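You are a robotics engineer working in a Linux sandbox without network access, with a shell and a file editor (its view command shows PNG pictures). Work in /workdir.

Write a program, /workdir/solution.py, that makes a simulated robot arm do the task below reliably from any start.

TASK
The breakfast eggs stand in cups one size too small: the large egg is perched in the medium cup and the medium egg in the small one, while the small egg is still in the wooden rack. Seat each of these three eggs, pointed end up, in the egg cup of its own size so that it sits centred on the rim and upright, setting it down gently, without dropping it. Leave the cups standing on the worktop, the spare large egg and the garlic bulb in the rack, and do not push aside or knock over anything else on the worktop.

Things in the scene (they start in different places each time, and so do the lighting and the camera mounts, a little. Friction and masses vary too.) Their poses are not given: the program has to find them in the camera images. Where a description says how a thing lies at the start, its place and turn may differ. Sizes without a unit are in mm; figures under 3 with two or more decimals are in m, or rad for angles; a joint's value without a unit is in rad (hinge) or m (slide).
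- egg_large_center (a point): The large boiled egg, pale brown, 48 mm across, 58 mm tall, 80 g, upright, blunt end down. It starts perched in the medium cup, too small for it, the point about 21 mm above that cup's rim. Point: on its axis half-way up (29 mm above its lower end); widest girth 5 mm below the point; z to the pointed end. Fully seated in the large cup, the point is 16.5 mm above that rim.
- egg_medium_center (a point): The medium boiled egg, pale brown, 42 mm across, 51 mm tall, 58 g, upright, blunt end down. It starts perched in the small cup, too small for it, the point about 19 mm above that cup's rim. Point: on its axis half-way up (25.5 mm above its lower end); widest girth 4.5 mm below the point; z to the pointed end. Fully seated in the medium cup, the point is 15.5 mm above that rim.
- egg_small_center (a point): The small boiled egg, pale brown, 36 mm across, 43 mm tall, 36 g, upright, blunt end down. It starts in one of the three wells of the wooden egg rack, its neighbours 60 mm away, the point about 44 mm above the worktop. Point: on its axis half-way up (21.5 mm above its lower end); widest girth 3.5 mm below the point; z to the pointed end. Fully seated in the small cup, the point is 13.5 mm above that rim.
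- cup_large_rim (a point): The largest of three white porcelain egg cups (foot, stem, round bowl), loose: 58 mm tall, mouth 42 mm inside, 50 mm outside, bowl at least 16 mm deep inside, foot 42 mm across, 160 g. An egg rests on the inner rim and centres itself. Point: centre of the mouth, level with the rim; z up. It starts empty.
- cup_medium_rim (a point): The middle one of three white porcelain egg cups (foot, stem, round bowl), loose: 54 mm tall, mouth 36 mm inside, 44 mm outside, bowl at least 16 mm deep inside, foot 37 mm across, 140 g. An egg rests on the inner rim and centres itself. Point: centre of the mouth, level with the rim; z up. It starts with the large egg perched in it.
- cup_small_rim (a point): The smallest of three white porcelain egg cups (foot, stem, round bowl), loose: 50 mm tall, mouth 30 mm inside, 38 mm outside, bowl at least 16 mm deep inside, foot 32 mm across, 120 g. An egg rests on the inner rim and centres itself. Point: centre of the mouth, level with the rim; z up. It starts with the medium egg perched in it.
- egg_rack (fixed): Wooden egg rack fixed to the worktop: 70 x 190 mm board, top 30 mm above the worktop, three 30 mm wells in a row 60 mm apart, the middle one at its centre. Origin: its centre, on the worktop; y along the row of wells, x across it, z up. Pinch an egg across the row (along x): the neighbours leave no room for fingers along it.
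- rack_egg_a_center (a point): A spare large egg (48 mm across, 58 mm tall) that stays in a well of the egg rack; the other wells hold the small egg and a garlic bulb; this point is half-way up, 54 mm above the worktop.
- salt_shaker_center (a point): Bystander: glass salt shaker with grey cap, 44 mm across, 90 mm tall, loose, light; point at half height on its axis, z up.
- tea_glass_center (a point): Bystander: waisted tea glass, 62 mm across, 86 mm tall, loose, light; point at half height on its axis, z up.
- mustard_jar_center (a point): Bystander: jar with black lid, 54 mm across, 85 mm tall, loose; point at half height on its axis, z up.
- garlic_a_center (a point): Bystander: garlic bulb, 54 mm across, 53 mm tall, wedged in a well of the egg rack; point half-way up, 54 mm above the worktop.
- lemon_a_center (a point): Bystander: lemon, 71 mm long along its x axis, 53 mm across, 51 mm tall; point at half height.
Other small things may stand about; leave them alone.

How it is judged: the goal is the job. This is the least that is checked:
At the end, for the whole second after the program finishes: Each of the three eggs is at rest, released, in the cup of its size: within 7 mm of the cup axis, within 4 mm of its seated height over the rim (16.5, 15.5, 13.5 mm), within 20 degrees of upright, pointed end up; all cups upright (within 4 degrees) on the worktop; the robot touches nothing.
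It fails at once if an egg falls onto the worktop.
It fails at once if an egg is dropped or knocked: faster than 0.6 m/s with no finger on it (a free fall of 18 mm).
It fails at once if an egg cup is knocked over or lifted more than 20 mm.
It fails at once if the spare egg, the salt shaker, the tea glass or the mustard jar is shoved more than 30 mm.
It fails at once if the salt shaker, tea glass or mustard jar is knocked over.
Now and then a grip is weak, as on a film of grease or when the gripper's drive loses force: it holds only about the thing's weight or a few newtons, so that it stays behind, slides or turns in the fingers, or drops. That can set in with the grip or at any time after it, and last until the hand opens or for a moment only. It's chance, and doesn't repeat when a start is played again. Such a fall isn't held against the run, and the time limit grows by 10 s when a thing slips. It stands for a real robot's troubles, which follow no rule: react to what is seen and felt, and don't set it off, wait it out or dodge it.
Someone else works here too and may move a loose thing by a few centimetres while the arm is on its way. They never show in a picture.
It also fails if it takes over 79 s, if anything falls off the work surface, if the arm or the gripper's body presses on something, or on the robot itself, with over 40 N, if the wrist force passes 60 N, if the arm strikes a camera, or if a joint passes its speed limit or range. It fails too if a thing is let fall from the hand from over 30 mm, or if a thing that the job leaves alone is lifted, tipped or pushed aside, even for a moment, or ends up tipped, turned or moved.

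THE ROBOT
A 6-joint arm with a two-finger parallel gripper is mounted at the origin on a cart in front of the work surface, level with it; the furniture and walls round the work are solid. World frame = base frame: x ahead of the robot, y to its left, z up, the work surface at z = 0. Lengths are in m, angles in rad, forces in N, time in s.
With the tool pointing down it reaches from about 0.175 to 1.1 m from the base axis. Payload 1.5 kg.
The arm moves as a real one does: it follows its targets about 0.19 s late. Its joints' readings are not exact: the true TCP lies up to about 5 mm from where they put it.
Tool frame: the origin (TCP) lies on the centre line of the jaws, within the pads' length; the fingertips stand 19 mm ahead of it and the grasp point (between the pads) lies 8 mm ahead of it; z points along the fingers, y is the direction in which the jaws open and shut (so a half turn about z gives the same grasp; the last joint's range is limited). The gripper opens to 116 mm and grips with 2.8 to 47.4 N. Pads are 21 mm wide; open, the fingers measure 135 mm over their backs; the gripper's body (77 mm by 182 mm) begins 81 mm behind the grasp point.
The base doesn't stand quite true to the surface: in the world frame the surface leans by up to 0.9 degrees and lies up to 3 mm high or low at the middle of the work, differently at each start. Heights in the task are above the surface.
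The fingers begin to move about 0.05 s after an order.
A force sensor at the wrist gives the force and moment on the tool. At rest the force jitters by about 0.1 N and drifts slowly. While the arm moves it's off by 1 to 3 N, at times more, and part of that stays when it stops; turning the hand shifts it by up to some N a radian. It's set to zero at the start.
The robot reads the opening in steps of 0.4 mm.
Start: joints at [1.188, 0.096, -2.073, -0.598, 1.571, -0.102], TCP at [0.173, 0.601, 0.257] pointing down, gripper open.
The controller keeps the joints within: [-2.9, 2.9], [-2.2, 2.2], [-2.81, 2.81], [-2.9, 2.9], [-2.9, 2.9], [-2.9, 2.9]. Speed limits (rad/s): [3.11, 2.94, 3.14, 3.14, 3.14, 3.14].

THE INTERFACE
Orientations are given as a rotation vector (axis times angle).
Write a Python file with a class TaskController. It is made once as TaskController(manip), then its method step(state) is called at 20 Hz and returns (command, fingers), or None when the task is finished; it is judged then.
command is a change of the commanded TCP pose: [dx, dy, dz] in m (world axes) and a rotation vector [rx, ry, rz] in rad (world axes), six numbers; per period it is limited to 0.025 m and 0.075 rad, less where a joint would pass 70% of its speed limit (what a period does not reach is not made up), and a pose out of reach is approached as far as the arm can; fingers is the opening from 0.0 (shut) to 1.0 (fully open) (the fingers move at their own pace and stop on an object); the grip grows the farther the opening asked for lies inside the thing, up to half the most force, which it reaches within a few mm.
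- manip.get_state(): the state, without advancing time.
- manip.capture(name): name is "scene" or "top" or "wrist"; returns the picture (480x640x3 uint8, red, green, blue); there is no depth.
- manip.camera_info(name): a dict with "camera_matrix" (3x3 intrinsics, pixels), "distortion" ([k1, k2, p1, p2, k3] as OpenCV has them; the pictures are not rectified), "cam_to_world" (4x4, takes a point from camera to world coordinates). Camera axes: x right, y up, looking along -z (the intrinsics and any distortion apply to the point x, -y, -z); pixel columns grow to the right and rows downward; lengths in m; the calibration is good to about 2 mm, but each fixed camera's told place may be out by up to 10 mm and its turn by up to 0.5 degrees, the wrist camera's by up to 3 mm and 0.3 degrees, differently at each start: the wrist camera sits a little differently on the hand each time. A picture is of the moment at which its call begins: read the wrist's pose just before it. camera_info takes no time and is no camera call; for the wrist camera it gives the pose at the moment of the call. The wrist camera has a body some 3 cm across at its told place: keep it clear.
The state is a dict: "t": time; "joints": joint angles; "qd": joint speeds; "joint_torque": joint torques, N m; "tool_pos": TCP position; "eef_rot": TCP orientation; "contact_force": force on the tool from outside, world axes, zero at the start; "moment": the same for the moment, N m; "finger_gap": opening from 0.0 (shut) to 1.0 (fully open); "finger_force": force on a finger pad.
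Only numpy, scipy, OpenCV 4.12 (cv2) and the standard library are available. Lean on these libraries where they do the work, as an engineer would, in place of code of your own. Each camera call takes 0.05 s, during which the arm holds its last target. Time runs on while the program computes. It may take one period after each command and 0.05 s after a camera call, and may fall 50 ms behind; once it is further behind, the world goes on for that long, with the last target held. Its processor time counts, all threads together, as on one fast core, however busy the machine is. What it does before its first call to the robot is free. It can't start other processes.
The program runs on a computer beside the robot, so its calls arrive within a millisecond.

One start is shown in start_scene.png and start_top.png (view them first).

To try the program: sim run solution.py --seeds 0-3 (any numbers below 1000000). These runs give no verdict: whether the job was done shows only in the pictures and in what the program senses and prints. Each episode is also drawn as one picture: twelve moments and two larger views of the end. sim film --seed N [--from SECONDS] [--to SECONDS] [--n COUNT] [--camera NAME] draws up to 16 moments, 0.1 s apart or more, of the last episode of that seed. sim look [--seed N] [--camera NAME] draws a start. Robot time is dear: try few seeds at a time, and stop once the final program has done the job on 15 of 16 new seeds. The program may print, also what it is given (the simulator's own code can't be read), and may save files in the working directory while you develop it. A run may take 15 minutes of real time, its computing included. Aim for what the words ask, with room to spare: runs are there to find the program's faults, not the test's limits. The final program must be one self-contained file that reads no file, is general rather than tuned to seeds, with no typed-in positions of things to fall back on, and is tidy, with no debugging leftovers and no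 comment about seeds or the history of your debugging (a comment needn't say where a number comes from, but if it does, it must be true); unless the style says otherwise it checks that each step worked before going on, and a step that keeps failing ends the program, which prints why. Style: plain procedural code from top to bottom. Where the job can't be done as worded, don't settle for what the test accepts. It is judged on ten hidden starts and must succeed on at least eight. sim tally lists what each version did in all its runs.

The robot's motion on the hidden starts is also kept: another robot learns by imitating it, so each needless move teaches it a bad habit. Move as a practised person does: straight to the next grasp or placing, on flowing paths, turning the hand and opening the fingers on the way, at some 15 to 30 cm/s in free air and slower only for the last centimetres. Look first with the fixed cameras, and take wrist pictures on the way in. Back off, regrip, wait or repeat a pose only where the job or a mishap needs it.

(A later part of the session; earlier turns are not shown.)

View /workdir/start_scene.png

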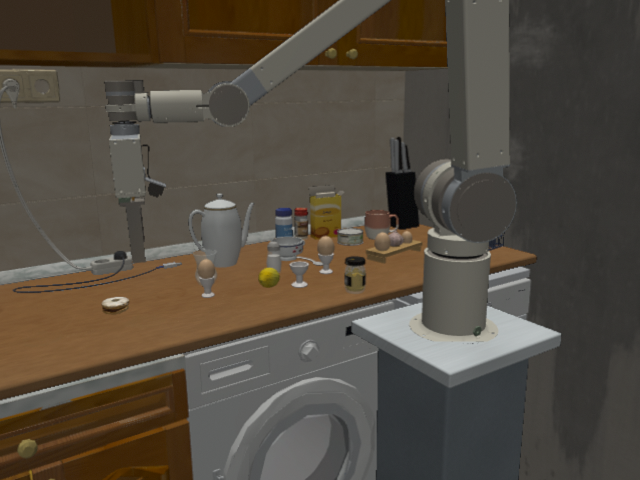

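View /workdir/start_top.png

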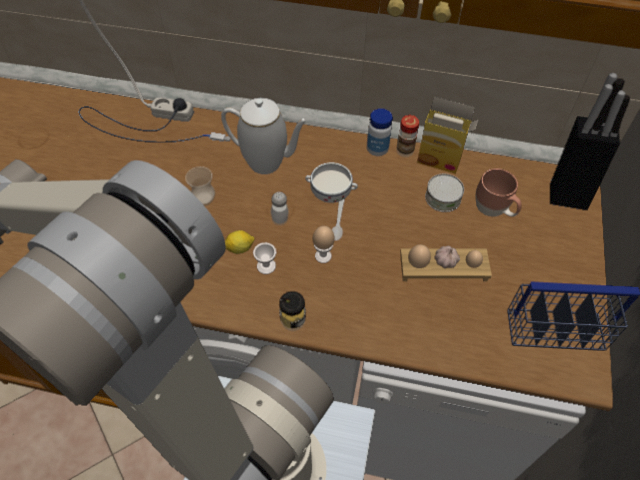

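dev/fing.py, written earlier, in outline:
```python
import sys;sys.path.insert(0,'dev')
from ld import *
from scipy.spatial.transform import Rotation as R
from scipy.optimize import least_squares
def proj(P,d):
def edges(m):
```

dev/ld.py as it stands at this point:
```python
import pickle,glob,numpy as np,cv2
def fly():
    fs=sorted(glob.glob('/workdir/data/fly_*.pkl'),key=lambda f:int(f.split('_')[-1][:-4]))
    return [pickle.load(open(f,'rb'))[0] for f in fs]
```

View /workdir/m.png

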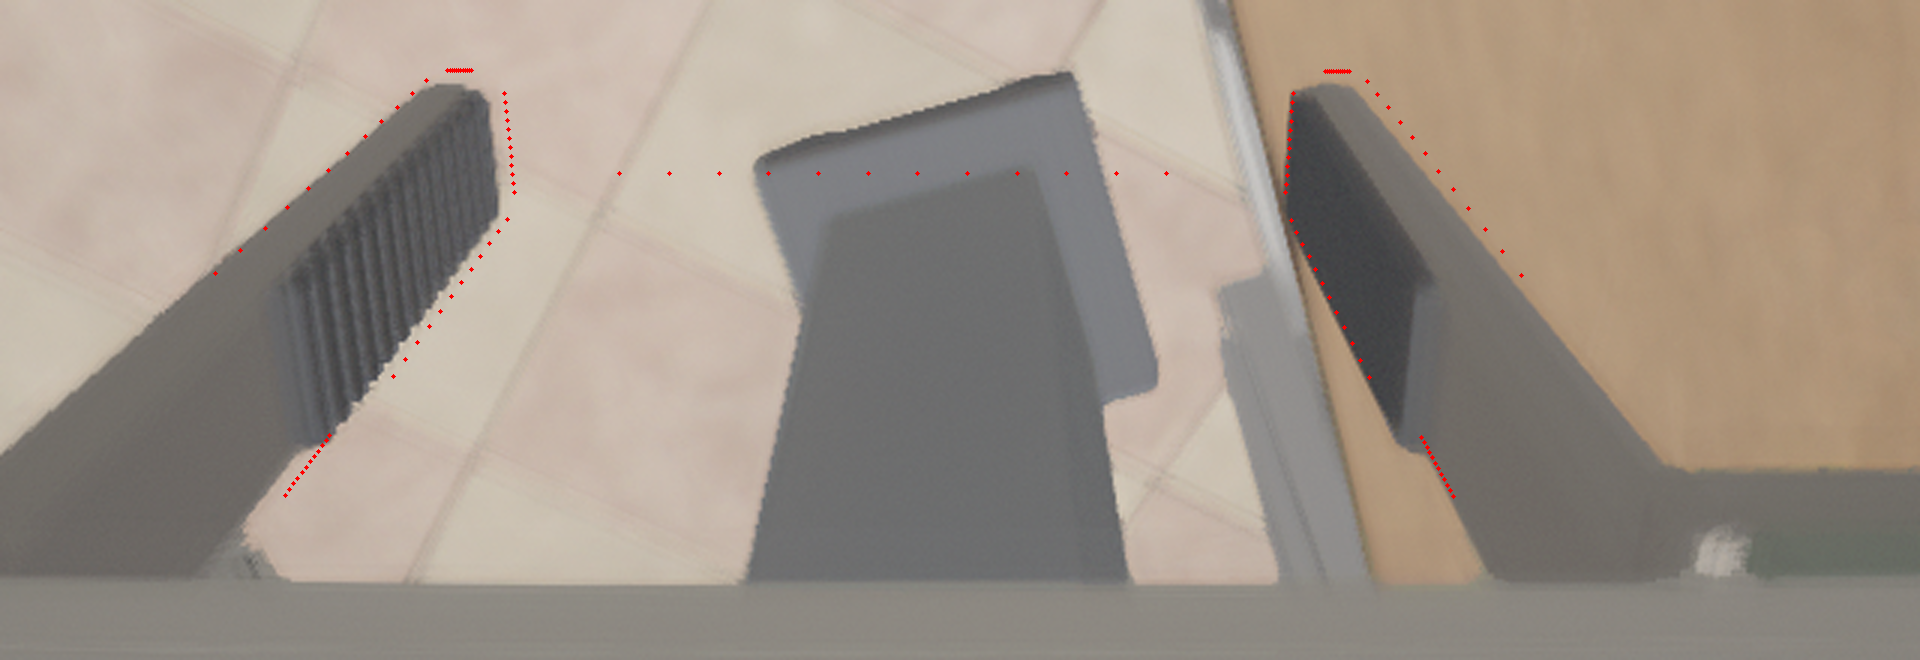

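```bash
cd /workdir; cat > dev/fing2.py <<'E'
from fing import *
names='w bt pt pz1 pz0 bx taper pw'.split()
m0=np.array([11.5,9.5,3.5,18.5,-30,4,0,10.5])
def model(m,g,n=10):
    w,bt,pt,pz1,pz0,bx,tp,pw=m;E=[]
    for s in (1,-1):
        E+=[((8,s*g,pz1),(-8,s*g,pz1),(0,-s,1)),
            ((w,s*(g+5),19),(w,s*(g+8),19),(1,0,1)),
            ((w,s*(g+bt+tp*4),15),(w,s*(g+bt+tp*69),-50),(1,s,0)),
            ((-pw,s*g,14),(-pw,s*g,-24),(-1,-s,0)),
            ((-pw,s*(g+1),pz0),(-pw,s*(g+2.5),pz0),(-1,0,-1)),
            ((-w,s*(g+pt),-34),(-w,s*(g+pt),-46),(-1,-s,0))]
    t=np.linspace(0,1,n)[:,None]
    P=np.vstack([np.array(a)+(np.array(b)-np.array(a))*t for a,b,o in E]);Dd=np.vstack([np.tile(np.array(b)-np.array(a),(n,1)) for a,b,o in E]);O=np.vstack([np.tile(o,(n,1)) for a,b,o in E])
    return P,Dd/np.linalg.norm(Dd,axis=1,keepdims=True),O
def search(gray,m,g,d,rng):
    P,Dd,O=model(m,g);u=proj(P,d);t=proj(P+Dd,d)-u;t/=np.linalg.norm(t,axis=1,keepdims=True);n=np.c_[t[:,1],-t[:,0]]
    n*=np.sign(((proj(P+O*.1,d)-u)*n).sum(1))[:,None]
    s=np.arange(-rng,rng+.01,.25);q=(u[:,None]+s[None,:,None]*n[:,None]).astype(np.float32)
    pr=cv2.remap(gray,q[...,0],q[...,1],cv2.INTER_LINEAR);gr=pr[:,6:]-pr[:,:-6];gr=cv2.GaussianBlur(gr,(5,1),0);k=gr.argmax(1)
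    ok=(gr.max(1)>12)&(k>0)&(k<gr.shape[1]-1)
    return u+s[k+3][:,None]*n,n,ok
obs=[]
F=fly()
for j,L in enumerate(F):
    for k in (2,5,6,8,9,13,15,17):
        obs.append((j,L[k][1]['finger_gap']*58,L[k][3][...,0].astype(np.float32)))
for j in range(24): obs.append((4+j,58.,cv2.imread(f'data/look/w{j}.png')[...,2].astype(np.float32)))
N=28;m=m0.copy();ds=np.tile([1.5,1.3,0,0,0,0.],(N,1))
for it,rng in enumerate((9,7,4,3,3)):
    ms=[search(gr,m,g,ds[j],rng) for j,g,gr in obs]
    def res(x):
        mm=np.r_[x[:7],10.5] if it>0 else m0;mean=x[8:14];d=x[14:].reshape(N,6);r=[]
        for (j,g,gr),(e,n,ok) in zip(obs,ms):
            q=((proj(model(mm,g)[0],d[j])-e)*n).sum(1)*ok; r.append(np.sign(q)*np.sqrt(np.log1p((q/.6)**2))*.6)
        return np.concatenate(r+[((d-mean)/[1.5,1.5,1.5,3,3,3]).ravel()*.8,(x[:8]-m0)*.01,mean[3:]*.05])
    from scipy.sparse import lil_matrix
    S=lil_matrix((len(obs)*120+N*6+11,14+N*6));S[:,:14]=1
    for k,(j,g,gr) in enumerate(obs): S[k*120:k*120+120,14+6*j:20+6*j]=1
    for k in range(N*6): S[len(obs)*120+k,14+k]=1
    x=least_squares(res,np.r_[m,ds.mean(0),ds.ravel()],jac_sparsity=S,max_nfev=25,x_scale='jac').x;m=x[:8];ds=x[14:].reshape(N,6)
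    r=res(x)[:len(obs)*120];print(dict(zip(names,m.round(2).tolist())),x[8:14],r.std())
print(r.reshape(-1,12,10).mean((0,2)),r.reshape(-1,12,10).std((0,2)));print(ds);print(ds.std(0))
E
python3 dev/fing2.py
```

```text
{'w': 11.5, 'bt': 9.5, 'pt': 3.5, 'pz1': 18.5, 'pz0': -30.0, 'bx': 4.0, 'taper': 0.0, 'pw': 10.5} [-1.84  1.06  0.65 -1.88 17.17 -0.53] 0.6010239079428881
{'w': 10.19, 'bt': 8.6, 'pt': 2.63, 'pz1': 19.35, 'pz0': -31.65, 'bx': 4.0, 'taper': 0.03, 'pw': 10.5} [ 0.83  0.78  3.36 -2.99 -7.44 -0.85] 0.35492428769236933
{'w': 10.15, 'bt': 8.85, 'pt': 2.63, 'pz1': 18.44, 'pz0': -32.15, 'bx': 4.0, 'taper': 0.02, 'pw': 10.5} [ 0.3   0.9   2.2  -2.58 -2.86 -0.16] 0.2382702252294942
{'w': 10.15, 'bt': 8.81, 'pt': 2.7, 'pz1': 18.55, 'pz0': -31.99, 'bx': 4.0, 'taper': 0.03, 'pw': 10.5} [ 0.74  0.9   2.55 -2.53 -5.73 -0.22] 0.20104333575798078
{'w': 10.15, 'bt': 8.82, 'pt': 2.67, 'pz1': 18.53, 'pz0': -32.06, 'bx': 4.0, 'taper': 0.03, 'pw': 10.5} [ 0.58  0.92  2.43 -2.48 -4.67 -0.12] 0.20919892647864277
[-0.12  0.05 -0.03  0.12  0.   -0.03  0.07 -0.06  0.04 -0.01 -0.   -0.04] [0.17 0.1  0.22 0.24 0.   0.25 0.22 0.17 0.26 0.19 0.14 0.27]
[[ 1.6  -0.47  2.37 -6.01 -3.89  1.52]
 [-0.24  0.5   2.73 -4.23 -3.27  0.13]
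 [ 1.07  2.96  1.87 -3.37 -2.94  2.5 ]
 [ 2.34  0.57  1.21  0.04 -4.92 -2.17]
 [ 1.72 -0.28  2.87 -5.25 -5.54  2.24]
 [ 1.19  2.73  2.37 -4.33 -4.44  1.64]
 [ 2.31  0.4   1.44 -0.54 -5.48 -2.81]
 [-0.06  0.4   3.09 -4.1  -5.24 -0.82]
 [-0.5   0.86 -0.39 -3.12 -4.8   2.61]
 [-1.76 -0.03  0.71 -1.81 -6.87 -2.5 ]
 [ 0.04 -0.13  4.02 -3.57 -3.78  1.37]
 [-0.03  1.75  2.44 -2.38 -2.97  2.1 ]
 [ 0.7   1.89  2.3  -0.53 -3.98 -2.78]
 [ 0.19 -0.17  2.64 -1.54 -6.11  0.79]
 [ 1.98  2.34  0.68 -4.8  -6.11  0.06]
 [ 2.56  0.05  0.93  0.21 -5.7  -2.22]
 [-0.96  0.93  3.72 -3.52 -4.67 -0.55]
 [ 0.33 -0.32  3.16  0.17 -6.67 -0.07]
 [ 1.35  0.27  2.54 -3.02 -5.28  1.49]
 [-0.77  3.31  3.66 -4.56 -1.64  0.43]
 [ 1.52  1.35  3.4  -1.64 -3.96 -0.96]
 [-1.81  1.44  3.74 -0.32 -3.7  -2.55]
 [ 1.85  0.25  3.94 -1.99 -5.55 -2.66]
 [ 1.01  2.08  1.82 -2.62 -6.5  -3.48]
 [-0.28  0.86  3.   -3.09 -3.16  2.49]
 [-0.79  0.99  2.65 -0.53 -5.48  0.32]
 [ 1.27  0.47  0.8  -2.57 -5.82  1.58]
 [ 0.36  0.72  4.18 -0.63 -2.37 -0.96]]
[1.19 1.02 1.16 1.75 1.34 1.9 ]
```

```bash
cd /workdir; python3 -c "
import sys;sys.path.insert(0,'dev')
from ld import *
def uv(im):
    f=np.log(cv2.GaussianBlur(im.astype(np.float32),(0,0),.8)+2);return f[...,0]-f[...,2],f[...,0]-f[...,1]
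rows=[]
for k in range(10,26,2):
    r=[]
    for im in (cv2.imread(f'pics/look_{k}.png')[200:320,150:450,::-1],cv2.imread(f'pics/look_{k+1}.png')[170:330,170:500,::-1]):
        u,v=uv(im);m=np.median(u[u>.45]);mv=np.median(v[u>.45]);print(k,round(m,2),round(mv,2),end=' | ')
        a=cv2.applyColorMap((np.clip((u-m+.7)/.9,0,1)*255).astype(np.uint8),cv2.COLORMAP_TURBO)
        f=240/im.shape[0]
        r.append(cv2.resize(a,None,fx=f,fy=f,interpolation=cv2.INTER_NEAREST))
    print();rows.append(np.hstack(r))
cv2.imwrite('m.png',np.hstack([np.vstack(rows[:4]),np.vstack(rows[4:])]))
for L,pts in zip(fly(),[((310,155),(368,305)),((272,130),),((350,60),),((410,295),)]):
    u,v=uv(L[6][3]);m=np.median(u[u>.45]);mv=np.median(v[u>.45])
    for x,y in pts: print(m,mv,(u[y,x-30:x+31:5]-m).round(2),(v[y,x-30:x+31:5]-mv).round(2))
"
```

View /workdir/m.png

```text
10 0.77 0.31 | 10 0.75 0.34 | 
12 0.66 0.28 | 12 0.69 0.3 | 
14 0.66 0.28 | 14 0.65 0.29 | 
16 0.71 0.29 | 16 0.66 0.3 | 
18 0.71 0.29 | 18 0.71 0.31 | 
20 0.71 0.26 | 20 0.7 0.29 | 
22 0.72 0.31 | 22 0.68 0.31 | 
24 0.76 0.32 | 24 0.78 0.35 | 
0.62345505 0.28129673 [-0.02 -0.28 -0.27 -0.27 -0.27 -0.3  -0.35 -0.27 -0.27 -0.27 -0.28 -0.28
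  0.01] [-0.02 -0.12 -0.12 -0.12 -0.12 -0.14 -0.18 -0.12 -0.12 -0.12 -0.12 -0.13
  0.01]
0.62345505 0.28129673 [ 0.   -0.28 -0.28 -0.27 -0.27 -0.27 -0.27 -0.27 -0.27 -0.27 -0.27 -0.28
 -0.25] [-0.   -0.13 -0.12 -0.12 -0.12 -0.12 -0.12 -0.12 -0.12 -0.12 -0.12 -0.12
 -0.11]
0.6530185 0.29092264 [-0.03 -0.28 -0.28 -0.31 -0.35 -0.5  -0.36 -0.3  -0.27 -0.27 -0.28 -0.3
  0.  ] [-0.01 -0.12 -0.13 -0.16 -0.19 -0.25 -0.19 -0.15 -0.12 -0.12 -0.12 -0.13
  0.  ]
0.6468978 0.2681861 [-0.03 -0.2  -0.19 -0.19 -0.2  -0.23 -0.25 -0.26 -0.24 -0.22 -0.2  -0.2
 -0.01] [-0.01 -0.06 -0.06 -0.05 -0.07 -0.09 -0.11 -0.12 -0.11 -0.09 -0.06 -0.06
  0.  ]
0.6149745 0.26615524 [ 0.   -0.24 -0.24 -0.23 -0.22 -0.24 -0.25 -0.27 -0.26 -0.26 -0.33 -0.76
 -0.48] [-0.   -0.09 -0.09 -0.09 -0.08 -0.1  -0.12 -0.13 -0.13 -0.12 -0.13 -0.32
 -0.2 ]
```

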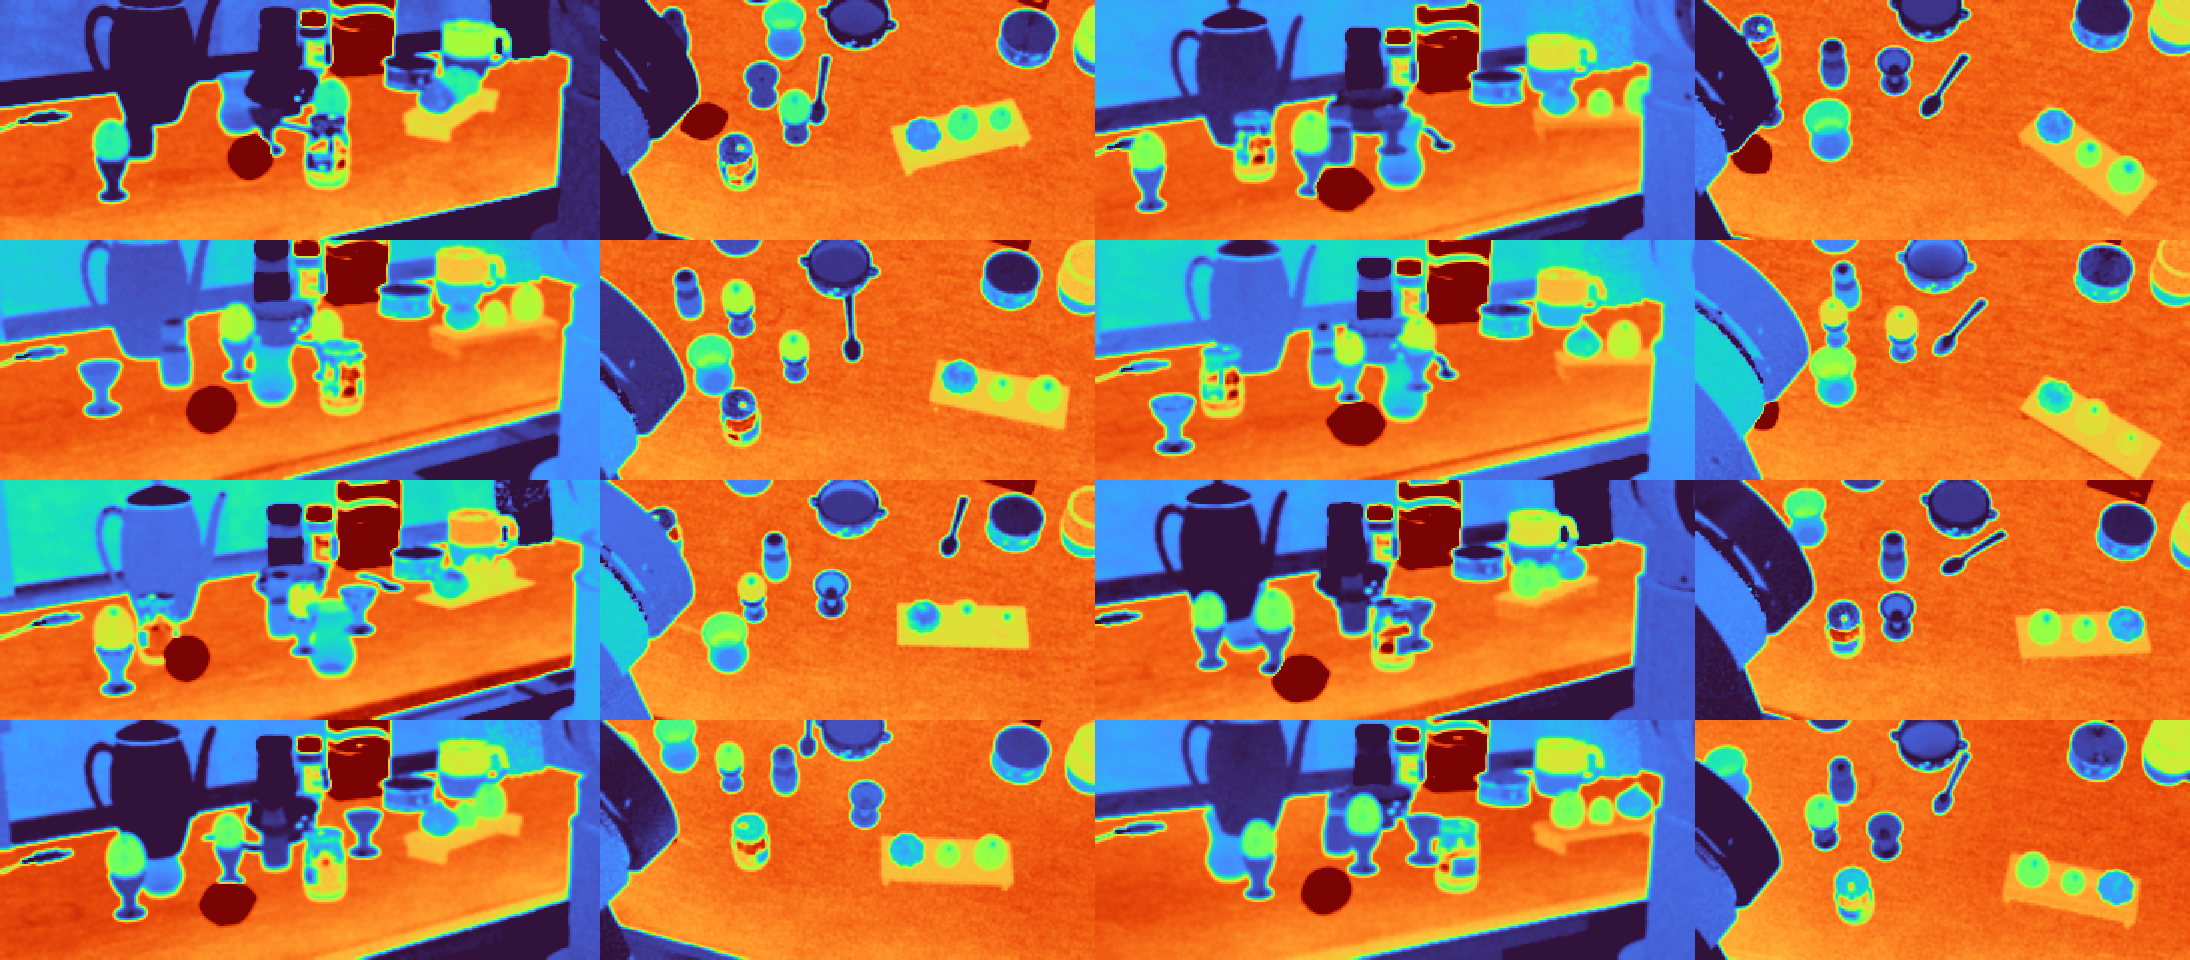

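```bash
cd /workdir; sim run dev/p1.py --seeds 5 | head -3;  sim run dev/p1.py --seeds 8 | head -3; python3 -c "
import pickle,numpy as np
L,S=pickle.load(open('data/fly_79537_0.pkl','rb'))
t=np.array([s[0]['t'] for s in S]);P=np.array([s[0]['tool_pos'] for s in S]);C=np.array([s[1] for s in S])
# command issued at time t+capture
tc=np.r_[t[1:]-.05,t[-1]]
for lag in (.1,.125,.15,.175,.2,.225):
    D=np.array([np.interp(t-lag,tc,C[:,k]) for k in range(3)]).T;print(lag,(P-D).std(0).round(4),np.abs(P-D).max(0).round(4))
print(L[2][1]['joints'],L[9][1]['joints'],L[17][1]['joints'])
"
```

```bash
cd /workdir; cat > dev/vision.py <<'E'
"""Seats three boiled eggs, pointed end up, each in the egg cup of its own size."""
from types import SimpleNamespace as Record

import cv2
import numpy as np
from scipy.optimize import least_squares
from scipy.spatial.transform import Rotation

cv2.setNumThreads(1)

UP = np.array([0.0, 0.0, 1.0])

# An egg is a half sphere (radius) below its widest girth and a half ellipsoid (tip) above it.
# Its position is always that of the girth's centre.
EGGS = {"large": Record(radius=0.024, tip=0.034),
        "medium": Record(radius=0.021, tip=0.030),
        "small": Record(radius=0.018, tip=0.025)}
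CUPS = {"large": Record(height=0.058, inner=0.021, outer=0.025),
        "medium": Record(height=0.054, inner=0.018, outer=0.022),
        "small": Record(height=0.050, inner=0.015, outer=0.019)}
RACK_SMALL_Z, RACK_SPARE_Z, RACK_PITCH = 0.0405, 0.049, 0.060

MAX_GAP = 0.116
FINGERTIP = 0.019           # ahead of the TCP
REACH = (0.25, 0.90)        # distances from the base axis at which things are looked for


# ---------------------------------------------------------------- geometry

def unit(v):
    return v / np.linalg.norm(v, axis=-1, keepdims=True)


def seat_height(egg, cup):
    """Height of an egg's girth over the rim of a cup that it rests on."""
    return np.sqrt(egg.radius ** 2 - cup.inner ** 2)


def circle(count):
    angle = np.arange(count) * 2 * np.pi / count
    return np.stack([np.cos(angle), np.sin(angle), np.zeros(count)], axis=1)


def project(view, points):
    local = (points - view.origin) @ view.axes
    xy = local[..., :2] / np.maximum(local[..., 2:], 1e-3)
    r2 = np.minimum((xy ** 2).sum(axis=-1, keepdims=True), 2.0)
    return xy * (1 + view.k1 * r2) * view.focal + view.centre


def on_plane(view, pixels, z):
    """Points at height z seen at the pixels; far away for pixels that look above that plane."""
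    xy = (pixels - view.centre) / view.focal
    xy = xy / (1 + view.k1 * (xy ** 2).sum(axis=-1, keepdims=True))
    rays = np.concatenate([xy, np.ones_like(xy[..., :1])], axis=-1) @ view.axes.T
    return view.origin + rays * (z - view.origin[2]) / np.minimum(rays[..., 2:], -1e-3)


def in_reach(points):
    distance = np.hypot(points[..., 0], points[..., 1])
    return (points[..., 0] > REACH[0]) & (distance < REACH[1])


def egg_outline(eye, centre, axis, egg, count):
    """Points on the silhouette of an egg (or of many: centre may be n x 3) seen from eye."""
    centre = centre[..., None, :]
    distance = np.linalg.norm(eye - centre, axis=-1, keepdims=True)
    back = (eye - centre) / distance
    side = unit(np.array([0.0, 1.0, 0.0]) - back * back[..., 1:2])
    ring, lean = circle(count), egg.radius / distance
    normal = (ring[:, :1] * side + ring[:, 1:2] * np.cross(back, side)) * np.sqrt(1 - lean ** 2) + lean * back
    along = np.maximum(normal @ axis, 0)[..., None]
    stretch = egg.tip ** 2 - egg.radius ** 2
    return centre + (egg.radius ** 2 * normal + stretch * along * axis) / np.sqrt(egg.radius ** 2 + stretch * along ** 2)


def outward(loop):
    """Outward normals of closed loops of pixels."""
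    tangent = unit(np.roll(loop, -1, axis=-2) - np.roll(loop, 1, axis=-2))
    normal = tangent[..., ::-1] * [1, -1]
    return normal * np.sign((normal * (loop - loop.mean(axis=-2, keepdims=True))).sum(axis=-1, keepdims=True))


# ---------------------------------------------------------------- pictures

def make_view(picture, info, state, mount=None):
    """A picture with its camera model and colour maps. mount is the wrist camera's pose on the hand."""
    view = Record(time=state["t"], image=picture.astype(np.float32), k1=info["distortion"][0],
                  focal=np.diag(info["camera_matrix"])[:2], centre=info["camera_matrix"][:2, 2],
                  origin=info["cam_to_world"][:3, 3], axes=info["cam_to_world"][:3, :3] * [1, -1, -1],
                  hand=state["tool_pos"], turn=Rotation.from_rotvec(state["eef_rot"]).as_matrix(),
                  clear=np.ones(picture.shape[:2], np.uint8))
    if mount is not None:
        view.origin, view.axes = view.hand + view.turn @ mount.origin, view.turn @ mount.axes
        pad = state["finger_gap"] * MAX_GAP / 2
        for side in (1, -1):
            finger = [(x, side * (pad + y), z) for x in (-0.011, 0.011) for y in (-0.0005, 0.012) for z in (0.020, -0.07)]
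            hide(view, view.hand + np.array(finger) @ view.turn.T)
        body = project(view, view.hand + view.turn @ [0.011, 0, -0.055])
        view.clear[int(body[1]):] = 0
    red, green, blue = cv2.split(cv2.log(cv2.GaussianBlur(view.image, (0, 0), 0.8) + 2))
    warmth = red - blue
    brown = cv2.absdiff(red - green, 0.42 * warmth) < 0.09
    wood = warmth[::6, ::6][(brown & (warmth > 0.5) & (warmth < 0.9))[::6, ::6]]
    view.tint = warmth - (float(np.median(wood)) if wood.size else 0.7)
    view.worktop = (brown & (np.abs(view.tint) < 0.09)).astype(np.uint8)
    view.shell = (brown & (view.tint > -0.45) & (view.tint < -0.08)).astype(np.uint8)
    return view


def hide(view, points):
    """Marks what lies behind the hull of the points as not seen."""
    cv2.fillConvexPoly(view.clear, cv2.convexHull(project(view, points).astype(np.int32)), 0)


def sample(image, pixels):
    """Values of an image at an array of pixels; zero outside it."""
    grid = pixels.reshape(-1, pixels.shape[-2], 2).astype(np.float32)
    mode = cv2.INTER_NEAREST if image.dtype == np.uint8 else cv2.INTER_LINEAR
    return cv2.remap(image, grid, None, mode).reshape(pixels.shape[:-1] + image.shape[2:])


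def find_edges(view, pixels, normals, span, polarity=None):
    """Strongest step within span pixels along each normal: in colour, or in brightness with the given sign."""
    offsets = np.arange(-span - 1, span + 1.01, 0.25)
    profile = sample(view.image, pixels[:, None] + offsets[:, None] * normals[:, None])
    step = cv2.blur(profile[:, 6:] - profile[:, :-6], (3, 1))
    if polarity is None:
        level = profile[:, 3:-3].mean(axis=2, keepdims=True) + 10
        grey = profile[:, 3:-3] * step.mean(axis=2, keepdims=True) / level
        strength = np.linalg.norm(step, axis=2) + 3 * np.linalg.norm(step - grey, axis=2)
    else:
        strength = step.sum(axis=2) * np.reshape(polarity, (-1, 1))
    best = strength.argmax(axis=1)
    found = (strength.max(axis=1) > 20) & (best > 0) & (best < strength.shape[1] - 1)
    return pixels + offsets[best + 3, None] * normals, found


def fit_edges(view, model, normals_of, start, spread, spans, polarity=None, visible=None):
    """Fits the parameters of model (parameters -> pixels) to edges in the picture.

    spread is how far each parameter is expected to be from start. Returns the parameters, the share
    of the model that is in sight, and the share of that part which lies on an edge."""
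    steps = np.zeros(len(start))
    for span in spans:
        pixels = model(start + steps * spread)
        normals = normals_of(pixels)
        seen = sample(view.clear, pixels + 2 * normals) & sample(view.clear, pixels - 2 * normals) > 0
        edges, found = find_edges(view, pixels, normals, span, polarity)
        found &= seen
        miss = ((pixels - edges) * normals).sum(axis=1)
        slope = np.stack([((model(start + (steps + 0.01 * e) * spread) - pixels) * normals).sum(axis=1) / 0.01
                          for e in np.eye(len(start))], axis=1)
        rows = np.vstack([slope[found], 0.5 * np.eye(len(start))])
        values = np.concatenate([miss[found], 0.5 * steps])
        change = least_squares(lambda d: rows @ d + values, np.zeros(len(start)), jac=lambda d: rows.copy(),
                               loss="cauchy", f_scale=span / 4, max_nfev=8, ftol=1e-3).x
        steps = steps + change
        miss = miss + slope @ change
    return start + steps * spread, seen.mean(), (found & (np.abs(miss) < 0.8)).sum() / max(seen.sum(), 1)


def calibrate_mount(view, gap):
    """The wrist camera's pose on the hand, from the outline of the fingers in its picture."""
    ends, sides = [], []
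    for s in (1, -1):
        # Finger edges in mm (x, y outward from the pad's face, z), measured in wrist pictures.
        for a, b, out in (((8, 0, 18.5), (-8, 0, 18.5), (0, -1, 1)), ((10.15, 5, 19), (10.15, 8, 19), (1, 0, 1)),
                          ((10.15, 8.9, 15), (10.15, 10.7, -50), (1, 1, 0)), ((-10.5, 0, 14), (-10.5, 0, -24), (-1, -1, 0)),
                          ((-10.5, 1, -32), (-10.5, 2.5, -32), (-1, 0, -1)), ((-10.15, 2.7, -34), (-10.15, 2.7, -46), (-1, -1, 0))):
            ends.append((np.linspace(a, b, 10) / 1000 + [0, gap / 2, 0]) * [1, s, 1])
            sides.append(np.array(out) * [1, s, 1])
    points = np.array(ends)
    told = Record(origin=(view.origin - view.hand) @ view.turn, axes=view.turn.T @ view.axes)

    def mount(error):
        return Record(origin=told.origin + error[:3], axes=Rotation.from_rotvec(error[3:]).as_matrix() @ told.axes,
                      k1=view.k1, focal=view.focal, centre=view.centre)

    pixels = project(mount(np.zeros(6)), points)
    normals = unit(pixels[:, -1:] - pixels[:, :1])[..., ::-1] * [1, -1]
    beside = project(mount(np.zeros(6)), points + 1e-4 * np.array(sides)[:, None]) - pixels
    normals = (normals * np.sign((normals * beside).sum(axis=-1, keepdims=True))).reshape(-1, 2)
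    usual = np.array([0.0006, 0.0009, 0.0024, -0.0025, -0.0047, 0.0])       # mean error over many starts
    error, _, match = fit_edges(view, lambda e: project(mount(e), points).reshape(-1, 2), lambda _: normals,
                                usual, np.repeat([0.0015, 0.002], 3), (10, 6, 3, 2), polarity=1)
    return mount(error), match


def fit_egg(view, egg, centre, axis=UP, height_spread=0.01, tilt_spread=1e-4):
    """Refines an egg's pose from its silhouette; None unless the thing there looks like an egg."""
    basis = np.linalg.svd(axis[None])[2][1:]

    def outline(p):
        return project(view, egg_outline(view.origin, p[:3], unit(axis + p[3:] @ basis), egg, 64))

    size = egg.radius * view.focal[0] / np.linalg.norm(centre - view.origin)
    pose, seen, match = fit_edges(view, outline, outward, np.append(centre, [0, 0]),
                                  np.array([0.03, 0.03, height_spread, tilt_spread, tilt_spread]),
                                  (max(size / 4, 2.5), max(size / 10, 2), 1.5))
    loop = outline(pose)
    inside = loop.mean(axis=0) + np.array([0.15, 0.4, 0.65, 0.88])[:, None, None] * (loop - loop.mean(axis=0))
    clear = sample(view.clear, inside) > 0
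    if seen < 0.45 or match < 0.55 or not clear[1].any() or not clear[3].any():
        return None
    light = sample(view.image, inside)[..., 0]
    dome = light[:2][clear[:2]].mean() / light[3][clear[3]].mean()
    shell = sample(view.shell, inside)[:3][clear[:3]].mean()
    if dome < 1.08 or shell < 0.75:
        return None
    return Record(centre=pose[:3], axis=unit(axis + pose[3:] @ basis), seen=seen, match=match, dome=dome, shell=shell)


def find_eggs(view, egg, z, near=None, within=np.inf, axis=UP, most=1, **spreads):
    """Eggs of about this size with their girth at about height z, the best match first."""
    middle = on_plane(view, view.centre, z) if near is None else near
    size = egg.radius * view.focal[0] / min(np.linalg.norm(middle - view.origin), 1.5)
    stride = max(1, int(size / 7))
    width = int(1.1 * size) | 1
    shell = cv2.blur((view.shell & view.clear).astype(np.float32), (width, width))[::stride, ::stride]
    clear = cv2.blur(view.clear.astype(np.float32), (width, width))[::stride, ::stride]
    pixels = np.argwhere((shell > 0.8 * clear) & (clear > 0.4))[:, ::-1] * float(stride)
    centres = on_plane(view, pixels, z)
    centres = centres[in_reach(centres) & (np.linalg.norm((centres - middle)[:, :2], axis=1) < within)]
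    if not len(centres):
        return []
    centres = centres[::1 + len(centres) // 2500]
    loops = project(view, egg_outline(view.origin, centres, axis, egg, 20))
    across = outward(loops) * max(1.2, size / 9)
    inner, outer = (np.log(sample(view.image, loops + s * across) + 10) for s in (-1, 1))
    step = outer - inner
    contrast = np.abs(step[..., 1]) + 3 * np.abs(step[..., 0] - step[..., 2])
    seen = sample(view.clear, loops + across) & sample(view.clear, loops - across)
    score = (np.tanh(contrast / 0.35) * seen).sum(axis=1) / np.maximum(seen.sum(axis=1), 14)
    eggs = []
    for _ in range(most + 2):
        best = score.argmax()
        if score[best] < 0.4 or len(eggs) == most:
            break
        found = fit_egg(view, egg, centres[best], axis, **spreads)
        score[np.linalg.norm(loops.mean(axis=1) - loops[best].mean(axis=0), axis=1) < size] = 0
        if found:
            eggs.append(found)
    return sorted(eggs, key=lambda e: -e.match)


def find_cup(view, cup, z, near, within, height_spread=0.003):
    """The centre of an empty cup's rim, which shows as a thin bright ring; None if there is none."""
    cell = 0.001 if within < 0.1 else 0.0018
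    steps = np.arange(-within - cup.outer, within + cup.outer, cell)
    plane = np.stack([*np.meshgrid(near[0] + steps, near[1] + steps), np.full((len(steps),) * 2, z)], axis=-1)
    pixels = project(view, plane.astype(np.float32))
    blue = np.log(sample(np.ascontiguousarray(view.image[..., 2]), pixels) + 10)
    disc = cv2.getStructuringElement(cv2.MORPH_ELLIPSE, (int(0.008 / cell) | 1,) * 2)
    clear = sample(view.clear, pixels).astype(np.float32)
    ridge = np.clip(cv2.morphologyEx(blue, cv2.MORPH_TOPHAT, disc) / 0.15, 0, 1) * clear
    span = np.arange(-int(cup.outer / cell), int(cup.outer / cell) + 1) * cell
    ring = (np.abs(np.hypot(*np.meshgrid(span, span)) - (cup.inner + cup.outer) / 2) < 0.0011).astype(np.float32)
    ring /= ring.sum()
    score = cv2.filter2D(ridge, -1, ring) / np.maximum(cv2.filter2D(clear, -1, ring), 0.5)
    score[~in_reach(plane) | (np.linalg.norm(plane[..., :2] - near[:2], axis=-1) > within)] = 0
    best = np.unravel_index(score.argmax(), score.shape)
    if score[best] < 0.5:
        return None
    edges = np.array([cup.inner, cup.outer])[:, None, None] * circle(48)
    rim, seen, match = fit_edges(view, lambda p: project(view, p + edges).reshape(-1, 2),
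                                 lambda loops: outward(loops.reshape(2, -1, 2)).reshape(-1, 2), plane[best],
                                 np.array([0.01, 0.01, height_spread]), (3, 2), polarity=np.repeat([1, -1], 48))
    return Record(centre=rim, seen=seen, match=match, score=score[best]) if match > 0.5 else None
E
cat > dev/tv.py <<'E'
import sys,time;sys.path.insert(0,'dev')
from ld import *
from vision import *
np.set_printoptions(precision=1,suppress=True,linewidth=170)
H={'large':.0699,'medium':.0647,'small':.0405}
for j,L in enumerate(fly()):
    if len(sys.argv)>1 and str(j) not in sys.argv[1]: continue
    c,s,i,im=L[2];t=time.process_time();mount,m=calibrate_mount(make_view(im,i,s),s['finger_gap']*.116);print('== seed',j,mount.origin*1e3,round(m,2),round(time.process_time()-t,3))
    for k,(c,s,i,im) in enumerate(L):
        if c!='wrist' and k>2: continue
        t=time.process_time();v=make_view(im,i,s,mount if c=='wrist' else None);t1=time.process_time()
        o=''
        for n in EGGS:
            for e in find_eggs(v,EGGS[n],H[n],most=1 if c=='wrist' else 4,height_spread=.01 if c=='wrist' else .001):
                if abs(e.centre[2]-H[n])<.012: o+=f"{' ' if c=='wrist' else chr(10)+'      '}{n[0]}{e.centre*1e3} s{e.seen:.2f} m{e.match:.2f} d{e.dome:.2f} h{e.shell:.2f}"
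        t2=time.process_time()
        if c!='scene':
            e=find_cup(v,CUPS['large'],.058,np.array([.5,.2,0]),.3,.01 if c=='wrist' else .001)
            if e:o+=f" CUP{e.centre*1e3} s{e.seen:.2f} m{e.match:.2f} {e.score:.2f}"
        print(k,c,f'{(t1-t)*1e3:.0f},{(t2-t1)*1e3:.0f},{(time.process_time()-t2)*1e3:.0f}ms',o)
E
OMP_NUM_THREADS=1 OPENBLAS_NUM_THREADS=1 python3 dev/tv.py
```

```text
seed 5: ran (9.5 s)
  peaks (forces smoothed over 0.04 s; joint_speed as a share of its limit): {'wrist_N': 0.75, 'joint_speed': 0.45}
seed 5 drawn, picture: /workdir/pics/film_6_5.png
seed 8: ran (9.5 s)
  peaks (forces smoothed over 0.04 s; joint_speed as a share of its limit): {'wrist_N': 0.76, 'joint_speed': 0.45}
seed 8 drawn, picture: /workdir/pics/film_7_8.png
0.1 [0.0086 0.0109 0.0043] [0.0268 0.0387 0.0169]
0.125 [0.0071 0.009  0.0037] [0.0218 0.0322 0.0144]
0.15 [0.0056 0.0071 0.0031] [0.0174 0.0267 0.0119]
0.175 [0.0041 0.0052 0.0026] [0.0123 0.0203 0.0096]
0.2 [0.0028 0.0035 0.002 ] [0.0095 0.0164 0.0077]
0.225 [0.0019 0.0021 0.0015] [0.0048 0.01   0.0056]
[ 1.18851318  0.09601216 -2.07384212 -0.59747973  1.57081034 -0.10249492] [ 0.29710889  0.02438029 -2.38157377 -0.83642782  1.57080496 -0.30444145] [-0.53572665  0.01869801 -2.4200557  -0.86799387  1.5708069  -2.03609202]
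```

```text
== seed 0 [  82.2   10.2 -158.3] 0.82 0.023
0 scene 7,124,0ms 
      l[449.8 221.1  69.7] s1.00 m0.56 d1.09 h1.00
1 top 7,144,29ms 
      s[ 477.4 -134.4   40.5] s1.00 m0.88 d1.23 h1.00 CUP[487.1  62.7  57.8] s1.00 m0.92 0.72
2 wrist 6,8,27ms 
3 wrist 6,41,28ms  m[456.3 361.6  72.2] s1.00 m0.95 d1.23 h1.00
4 wrist 6,50,31ms  m[456.4 361.2  72.5] s1.00 m0.95 d1.33 h1.00
5 wrist 6,58,35ms  l[457.2 231.9  76.1] s0.64 m0.95 d1.30 h1.00 m[456.5 360.8  72.2] s1.00 m0.95 d1.41 h1.00
6 wrist 6,63,31ms  l[457.3 231.9  76.4] s1.00 m0.92 d1.32 h1.00 m[456.7 360.5  72.1] s1.00 m1.00 d1.42 h1.00
7 wrist 7,68,33ms  l[457.2 231.6  75.8] s1.00 m0.97 d1.33 h1.00 m[456.7 360.3  72. ] s1.00 m1.00 d1.41 h1.00
8 wrist 5,55,35ms  l[456.8 231.8  75.7] s1.00 m0.97 d1.34 h1.00 m[456.2 360.5  71.1] s1.00 m0.97 d1.34 h1.00
9 wrist 8,63,32ms  l[456.4 232.1  75.4] s1.00 m0.98 d1.31 h1.00 m[455.7 360.9  70.6] s1.00 m0.97 d1.18 h1.00 CUP[479.6  62.9  58.8] s0.96 m0.88 0.92
12 wrist 6,48,31ms  l[456.4 232.1  75.1] s1.00 m0.98 d1.30 h1.00 m[455.9 360.7  70.7] s0.62 m0.95 d1.39 h1.00 CUP[479.7  63.   58.5] s0.70 m0.90 0.91
13 wrist 6,48,29ms  l[456.6 231.5  74.9] s1.00 m0.98 d1.19 h1.00 CUP[479.7  64.2  58.9] s0.99 m0.85 1.00
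14 wrist 6,40,32ms  l[456.8 230.8  74.9] s0.55 m0.97 d1.38 h1.00 s[ 473.9 -133.9   41.7] s0.45 m1.00 d1.37 h1.00 CUP[480.1  64.4  59.5] s1.00 m0.81 1.00
15 wrist 9,35,33ms  CUP[480.6  64.   59.5] s0.85 m0.63 0.99
16 wrist 7,41,28ms  s[ 474.4 -134.3   42.4] s1.00 m1.00 d1.42 h1.00
17 wrist 6,38,29ms  s[ 474.4 -134.4   41.9] s1.00 m1.00 d1.43 h1.00
20 wrist 6,39,28ms  s[ 474.4 -134.3   42.4] s1.00 m1.00 d1.43 h1.00
== seed 1 [  80.1   11.2 -158.3] 0.83 0.014
0 scene 5,126,0ms 
      l[451.5  81.7  70.1] s1.00 m0.70 d1.17 h0.97
      s[ 804.8 -106.7   40.4] s1.00 m0.70 d1.40 h0.95
1 top 6,155,32ms 
      l[445.4  71.1  69.6] s1.00 m0.86 d1.32 h1.00
      s[ 521.  -219.7   40.3] s1.00 m0.94 d1.25 h1.00 CUP[498.3 137.7  57.8] s1.00 m0.90 0.78
2 wrist 7,23,33ms  CUP[437.3 388.8  56.1] s0.42 m0.53 0.60
3 wrist 5,57,28ms  m[436.1 388.2  64.7] s1.00 m0.97 d1.25 h1.00
4 wrist 8,46,30ms  m[435.9 388.4  65.8] s1.00 m0.88 d1.35 h0.99
5 wrist 6,69,35ms  m[436.1 387.8  66.1] s1.00 m1.00 d1.39 h0.93
6 wrist 8,68,35ms  m[436.2 387.4  65.4] s1.00 m1.00 d1.39 h0.94 CUP[490.7 163.7  55.2] s0.58 m0.93 0.98
7 wrist 6,72,31ms  m[436.2 387.1  65.6] s1.00 m0.97 d1.38 h0.98
8 wrist 7,58,32ms  m[435.4 387.6  64. ] s1.00 m0.97 d1.32 h0.98 CUP[489.7 163.3  53.5] s0.51 m0.94 0.98
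9 wrist 5,56,33ms  m[435.5 387.3  64.9] s0.64 m0.95 d1.50 h1.00 CUP[488.9 164.5  54. ] s0.86 m0.90 0.95
12 wrist 7,66,34ms  l[590.5 149.9  75.1] s1.00 m0.58 d1.38 h0.80 CUP[489.1 165.1  54.9] s1.00 m0.88 0.94
13 wrist 6,55,31ms  l[449.3  76.5  69.1] s1.00 m0.97 d1.29 h0.97 CUP[489.1 165.6  54.5] s1.00 m0.77 0.99
14 wrist 7,56,31ms  l[449.4  76.2  69.1] s0.89 m0.98 d1.35 h0.97 CUP[488.6 166.3  52.4] s1.00 m0.74 1.00
15 wrist 6,50,31ms  l[449.4  75.2  67.9] s0.83 m0.96 d1.32 h0.98 s[ 525.5 -217.8   38.7] s0.53 m1.00 d1.50 h1.00
16 wrist 7,64,30ms  s[ 525.4 -217.6   39. ] s0.77 m1.00 d1.33 h0.98
17 wrist 5,43,26ms  s[ 525.4 -217.7   38.5] s0.92 m1.00 d1.36 h0.99
20 wrist 7,45,27ms  s[ 525.3 -217.7   38.6] s1.00 m1.00 d1.37 h1.00
== seed 2 [  81.4   13.8 -158.9] 0.79 0.014
0 scene 5,94,0ms 
1 top 5,132,29ms 
      l[505.3  91.3  69.7] s1.00 m0.84 d1.24 h1.00
      s[ 458.5 -302.7   40.4] s1.00 m1.00 d1.21 h1.00 CUP[487.  176.   57.4] s1.00 m0.90 0.78
2 wrist 6,8,27ms 
3 wrist 7,51,28ms  m[509.7 415.3  67.5] s0.64 m0.98 d1.33 h1.00
4 wrist 5,67,30ms  m[511.  414.3  65.5] s1.00 m0.94 d1.24 h1.00
5 wrist 6,72,29ms  m[510.6 414.2  66.7] s1.00 m0.95 d1.33 h1.00
6 wrist 6,73,32ms  m[510.8 413.7  65.7] s1.00 m1.00 d1.36 h1.00 CUP[500.2 163.7  53.9] s0.40 m0.97 0.77
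7 wrist 7,75,26ms  m[510.8 413.5  65.8] s1.00 m0.98 d1.36 h1.00
8 wrist 6,73,30ms  l[519.2  81.7  70.8] s0.67 m0.95 d1.28 h1.00 m[510.6 413.5  66.3] s0.53 m0.88 d1.47 h1.00 CUP[499.4 164.7  54.4] s0.64 m0.98 1.00
9 wrist 6,66,31ms  l[518.8  82.   70.6] s1.00 m0.97 d1.18 h1.00 m[539.8 274.3  65.8] s1.00 m0.59 d1.16 h1.00 CUP[498.8 166.2  56.1] s0.95 m0.91 0.99
12 wrist 5,68,30ms  l[518.9  82.1  70.9] s1.00 m0.97 d1.21 h1.00 CUP[499.  166.6  56.5] s1.00 m0.86 0.99
13 wrist 7,45,33ms  l[519.   81.7  70.8] s1.00 m0.92 d1.33 h1.00 CUP[499.2 166.7  56.1] s1.00 m0.85 0.99
14 wrist 6,33,32ms  l[519.   81.3  70.9] s1.00 m1.00 d1.36 h1.00 CUP[498.9 167.4  54. ] s1.00 m0.78 0.96
15 wrist 7,14,31ms 
16 wrist 6,66,27ms 
17 wrist 6,52,28ms 
20 wrist 5,72,30ms  s[ 437.3 -221.9   35. ] s0.70 m0.56 d1.10 h0.99
== seed 3 [  82.8   11.2 -159.6] 0.79 0.013
0 scene 5,117,0ms 
      l[470.8 234.1  70.5] s1.00 m0.58 d1.29 h1.00
      s[ 392.1 -175.8   40.7] s1.00 m0.70 d1.16 h1.00
      s[733.  -69.   40.7] s1.00 m0.56 d1.26 h0.86
1 top 5,149,29ms 
      l[503.8 227.2  69.7] s1.00 m0.91 d1.18 h0.98
      l[482.8  54.6  69.8] s1.00 m0.56 d1.13 h0.93
      m[490.8  53.7  64.6] s1.00 m0.89 d1.25 h0.99
      s[ 393.9 -248.    40.5] s1.00 m0.94 d1.36 h0.97
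2 wrist 8,7,31ms  CUP[417.7 364.7  54.1] s0.35 m0.76 0.54
3 wrist 6,52,32ms  CUP[415.3 368.5  59. ] s1.00 m0.94 0.92
4 wrist 6,67,34ms  CUP[414.8 368.5  57.9] s1.00 m0.89 0.92
5 wrist 4,89,28ms  CUP[414.1 369.2  58.5] s1.00 m0.92 1.00
6 wrist 7,60,32ms  l[492.9 223.6  74.5] s0.72 m0.89 d1.45 h0.93 CUP[413.6 369.5  58.1] s1.00 m0.93 0.99
7 wrist 7,47,33ms  l[492.7 223.6  74.6] s0.72 m0.93 d1.44 h0.95 CUP[413.2 369.8  57.3] s1.00 m0.90 0.99
8 wrist 6,51,30ms  l[492.2 223.   73.1] s0.98 m0.97 d1.46 h0.92 m[546.6 290.   69.1] s1.00 m0.59 d1.15 h1.00 CUP[412.5 370.3  57.3] s1.00 m0.94 1.00
9 wrist 6,57,32ms  l[491.8 223.7  72.8] s1.00 m0.98 d1.45 h0.94 m[481.6  51.8  66.5] s0.66 m0.95 d1.49 h0.97 CUP[411.2 371.8  57.8] s1.00 m0.86 0.87
12 wrist 7,57,32ms  l[491.9 223.1  73. ] s1.00 m0.94 d1.43 h1.00 m[481.4  50.6  65.7] s0.89 m0.95 d1.35 h0.96
13 wrist 5,33,29ms  l[491.7 222.7  72.1] s1.00 m0.95 d1.22 h1.00 m[481.2  50.1  65.2] s0.81 m0.96 d1.37 h0.93
14 wrist 6,48,31ms  l[491.6 222.4  71.8] s0.66 m0.93 d1.26 h1.00 m[481.4  50.1  65.7] s1.00 m0.94 d1.44 h0.94
15 wrist 6,42,30ms  m[481.1  49.5  64.2] s1.00 m0.89 d1.38 h0.99
16 wrist 7,43,27ms 
17 wrist 6,63,29ms 
20 wrist 7,46,29ms  s[ 389.9 -252.2   38.4] s1.00 m1.00 d1.43 h1.00
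== seed 4 [  78.4   11.3 -156.1] 0.75 0.015
0 scene 5,138,0ms 
1 top 7,159,32ms 
      l[ 458.5 -181.2   69.5] s1.00 m0.77 d1.45 h0.98
      m[448.9 129.9  64.5] s1.00 m0.58 d1.36 h1.00
      m[ 459.7 -178.8   64.8] s1.00 m0.56 d1.30 h0.99
      s[470.1 137.1  40.6] s1.00 m0.67 d1.24 h0.98
      s[ 481.5 -240.    40.4] s1.00 m0.59 d1.39 h1.00 CUP[486.6  17.7  57.6] s1.00 m0.89 0.81
2 wrist 7,8,27ms 
3 wrist 7,62,33ms  l[459.4 393.1  69.4] s1.00 m0.97 d1.31 h1.00
4 wrist 8,78,35ms  l[459.2 393.6  70.3] s1.00 m0.97 d1.29 h0.95
5 wrist 7,61,31ms  l[459.3 393.6  69.8] s1.00 m0.94 d1.20 h0.78
6 wrist 6,58,35ms  l[459.6 393.3  69.7] s1.00 m0.97 d1.20 h0.77 CUP[454.1 127.4  45.9] s0.44 m0.67 0.59
7 wrist 8,65,33ms  l[459.6 393.2  69.5] s1.00 m1.00 d1.23 h0.84 CUP[451.7 119.9  32.5] s0.39 m0.73 0.63
8 wrist 6,55,32ms  l[459.1 393.4  69.7] s1.00 m0.94 d1.27 h0.91
9 wrist 7,32,30ms  l[459.  393.6  70.2] s0.59 m0.95 d1.64 h1.00 CUP[492.1  19.2  49.5] s0.73 m0.89 0.80
12 wrist 5,42,34ms  m[453.7 134.8  61.2] s0.80 m0.96 d1.34 h0.96 CUP[492.2  19.7  49.8] s1.00 m0.93 0.85
13 wrist 8,54,31ms  m[454.3 134.6  61.6] s1.00 m0.98 d1.32 h0.96 CUP[492.5  20.6  49.9] s0.74 m0.97 0.88
14 wrist 6,75,33ms  m[454.3 134.3  61. ] s1.00 m0.84 d1.31 h0.96 CUP[492.7  21.   50.7] s0.97 m0.90 0.93
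15 wrist 7,66,31ms  CUP[493.3  21.   49.8] s1.00 m1.00 0.93
16 wrist 7,72,27ms 
17 wrist 7,65,27ms  s[ 493.  -242.    30.3] s0.66 m0.86 d1.45 h0.97
20 wrist 7,62,26ms  s[ 493.3 -242.3   29.2] s1.00 m0.83 d1.34 h0.96
== seed 5 [  80.9   12.8 -159. ] 0.82 0.014
0 scene 5,126,0ms 
      l[543.3 138.6  69.8] s1.00 m0.58 d1.48 h1.00
      m[ 417.  -171.5   64.5] s1.00 m0.61 d1.19 h0.78
      s[ 485.9 -220.5   40.6] s1.00 m0.73 d1.11 h0.88
      s[623.2 306.2  40.3] s1.00 m0.69 d1.46 h0.89
1 top 6,166,28ms 
      l[ 396.7 -239.7   69.5] s1.00 m0.97 d1.40 h1.00
      l[505.2  50.4  69.7] s1.00 m0.75 d1.33 h1.00
      m[509.9 155.3  64.5] s1.00 m0.84 d1.30 h1.00
      m[513.2  52.1  64.7] s1.00 m0.66 d1.25 h1.00
      m[ 402.5 -238.3   64.9] s1.00 m0.64 d1.28 h1.00
      s[ 382.4 -296.    40.6] s1.00 m0.73 d1.36 h1.00
      s[531.8 163.4  40.6] s1.00 m0.66 d1.23 h1.00
2 wrist 8,9,34ms  CUP[451.7 429.1  52.2] s0.27 m0.81 0.55
3 wrist 7,69,33ms  CUP[449.4 431.7  56.6] s1.00 m0.96 0.94
4 wrist 7,81,37ms  CUP[449.2 431.8  55.7] s1.00 m0.91 1.00
5 wrist 6,82,34ms  s[581.6 171.9  31.4] s1.00 m0.56 d1.13 h0.81 CUP[448.6 432.2  55.3] s1.00 m1.00 0.99
6 wrist 8,94,34ms  CUP[448.  432.5  55.1] s1.00 m0.96 0.99
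7 wrist 7,94,35ms  CUP[447.8 432.8  54.4] s1.00 m0.90 0.96
8 wrist 7,59,33ms  m[511.8 160.4  63.5] s0.77 m1.00 d1.28 h0.98 CUP[447.3 433.1  54.4] s1.00 m0.99 0.97
9 wrist 6,41,33ms  l[506.7  56.   70.7] s1.00 m1.00 d1.25 h1.00 m[511.5 162.5  65.8] s1.00 m0.94 d1.33 h1.00
12 wrist 7,56,32ms  l[506.6  55.2  70.4] s1.00 m1.00 d1.27 h1.00 m[511.5 161.5  65. ] s1.00 m0.97 d1.34 h1.00
13 wrist 7,55,29ms  l[506.8  55.6  70.9] s0.89 m0.91 d1.33 h1.00 m[511.6 161.3  65.6] s1.00 m0.97 d1.37 h1.00
14 wrist 9,61,34ms  l[506.9  55.5  71.2] s1.00 m0.97 d1.34 h0.98 m[511.4 161.   65.6] s1.00 m0.88 d1.36 h1.00
15 wrist 6,52,29ms  l[506.5  54.8  69.6] s0.67 m0.84 d1.44 h1.00
16 wrist 8,71,30ms 
17 wrist 6,74,29ms 
20 wrist 8,72,27ms
```

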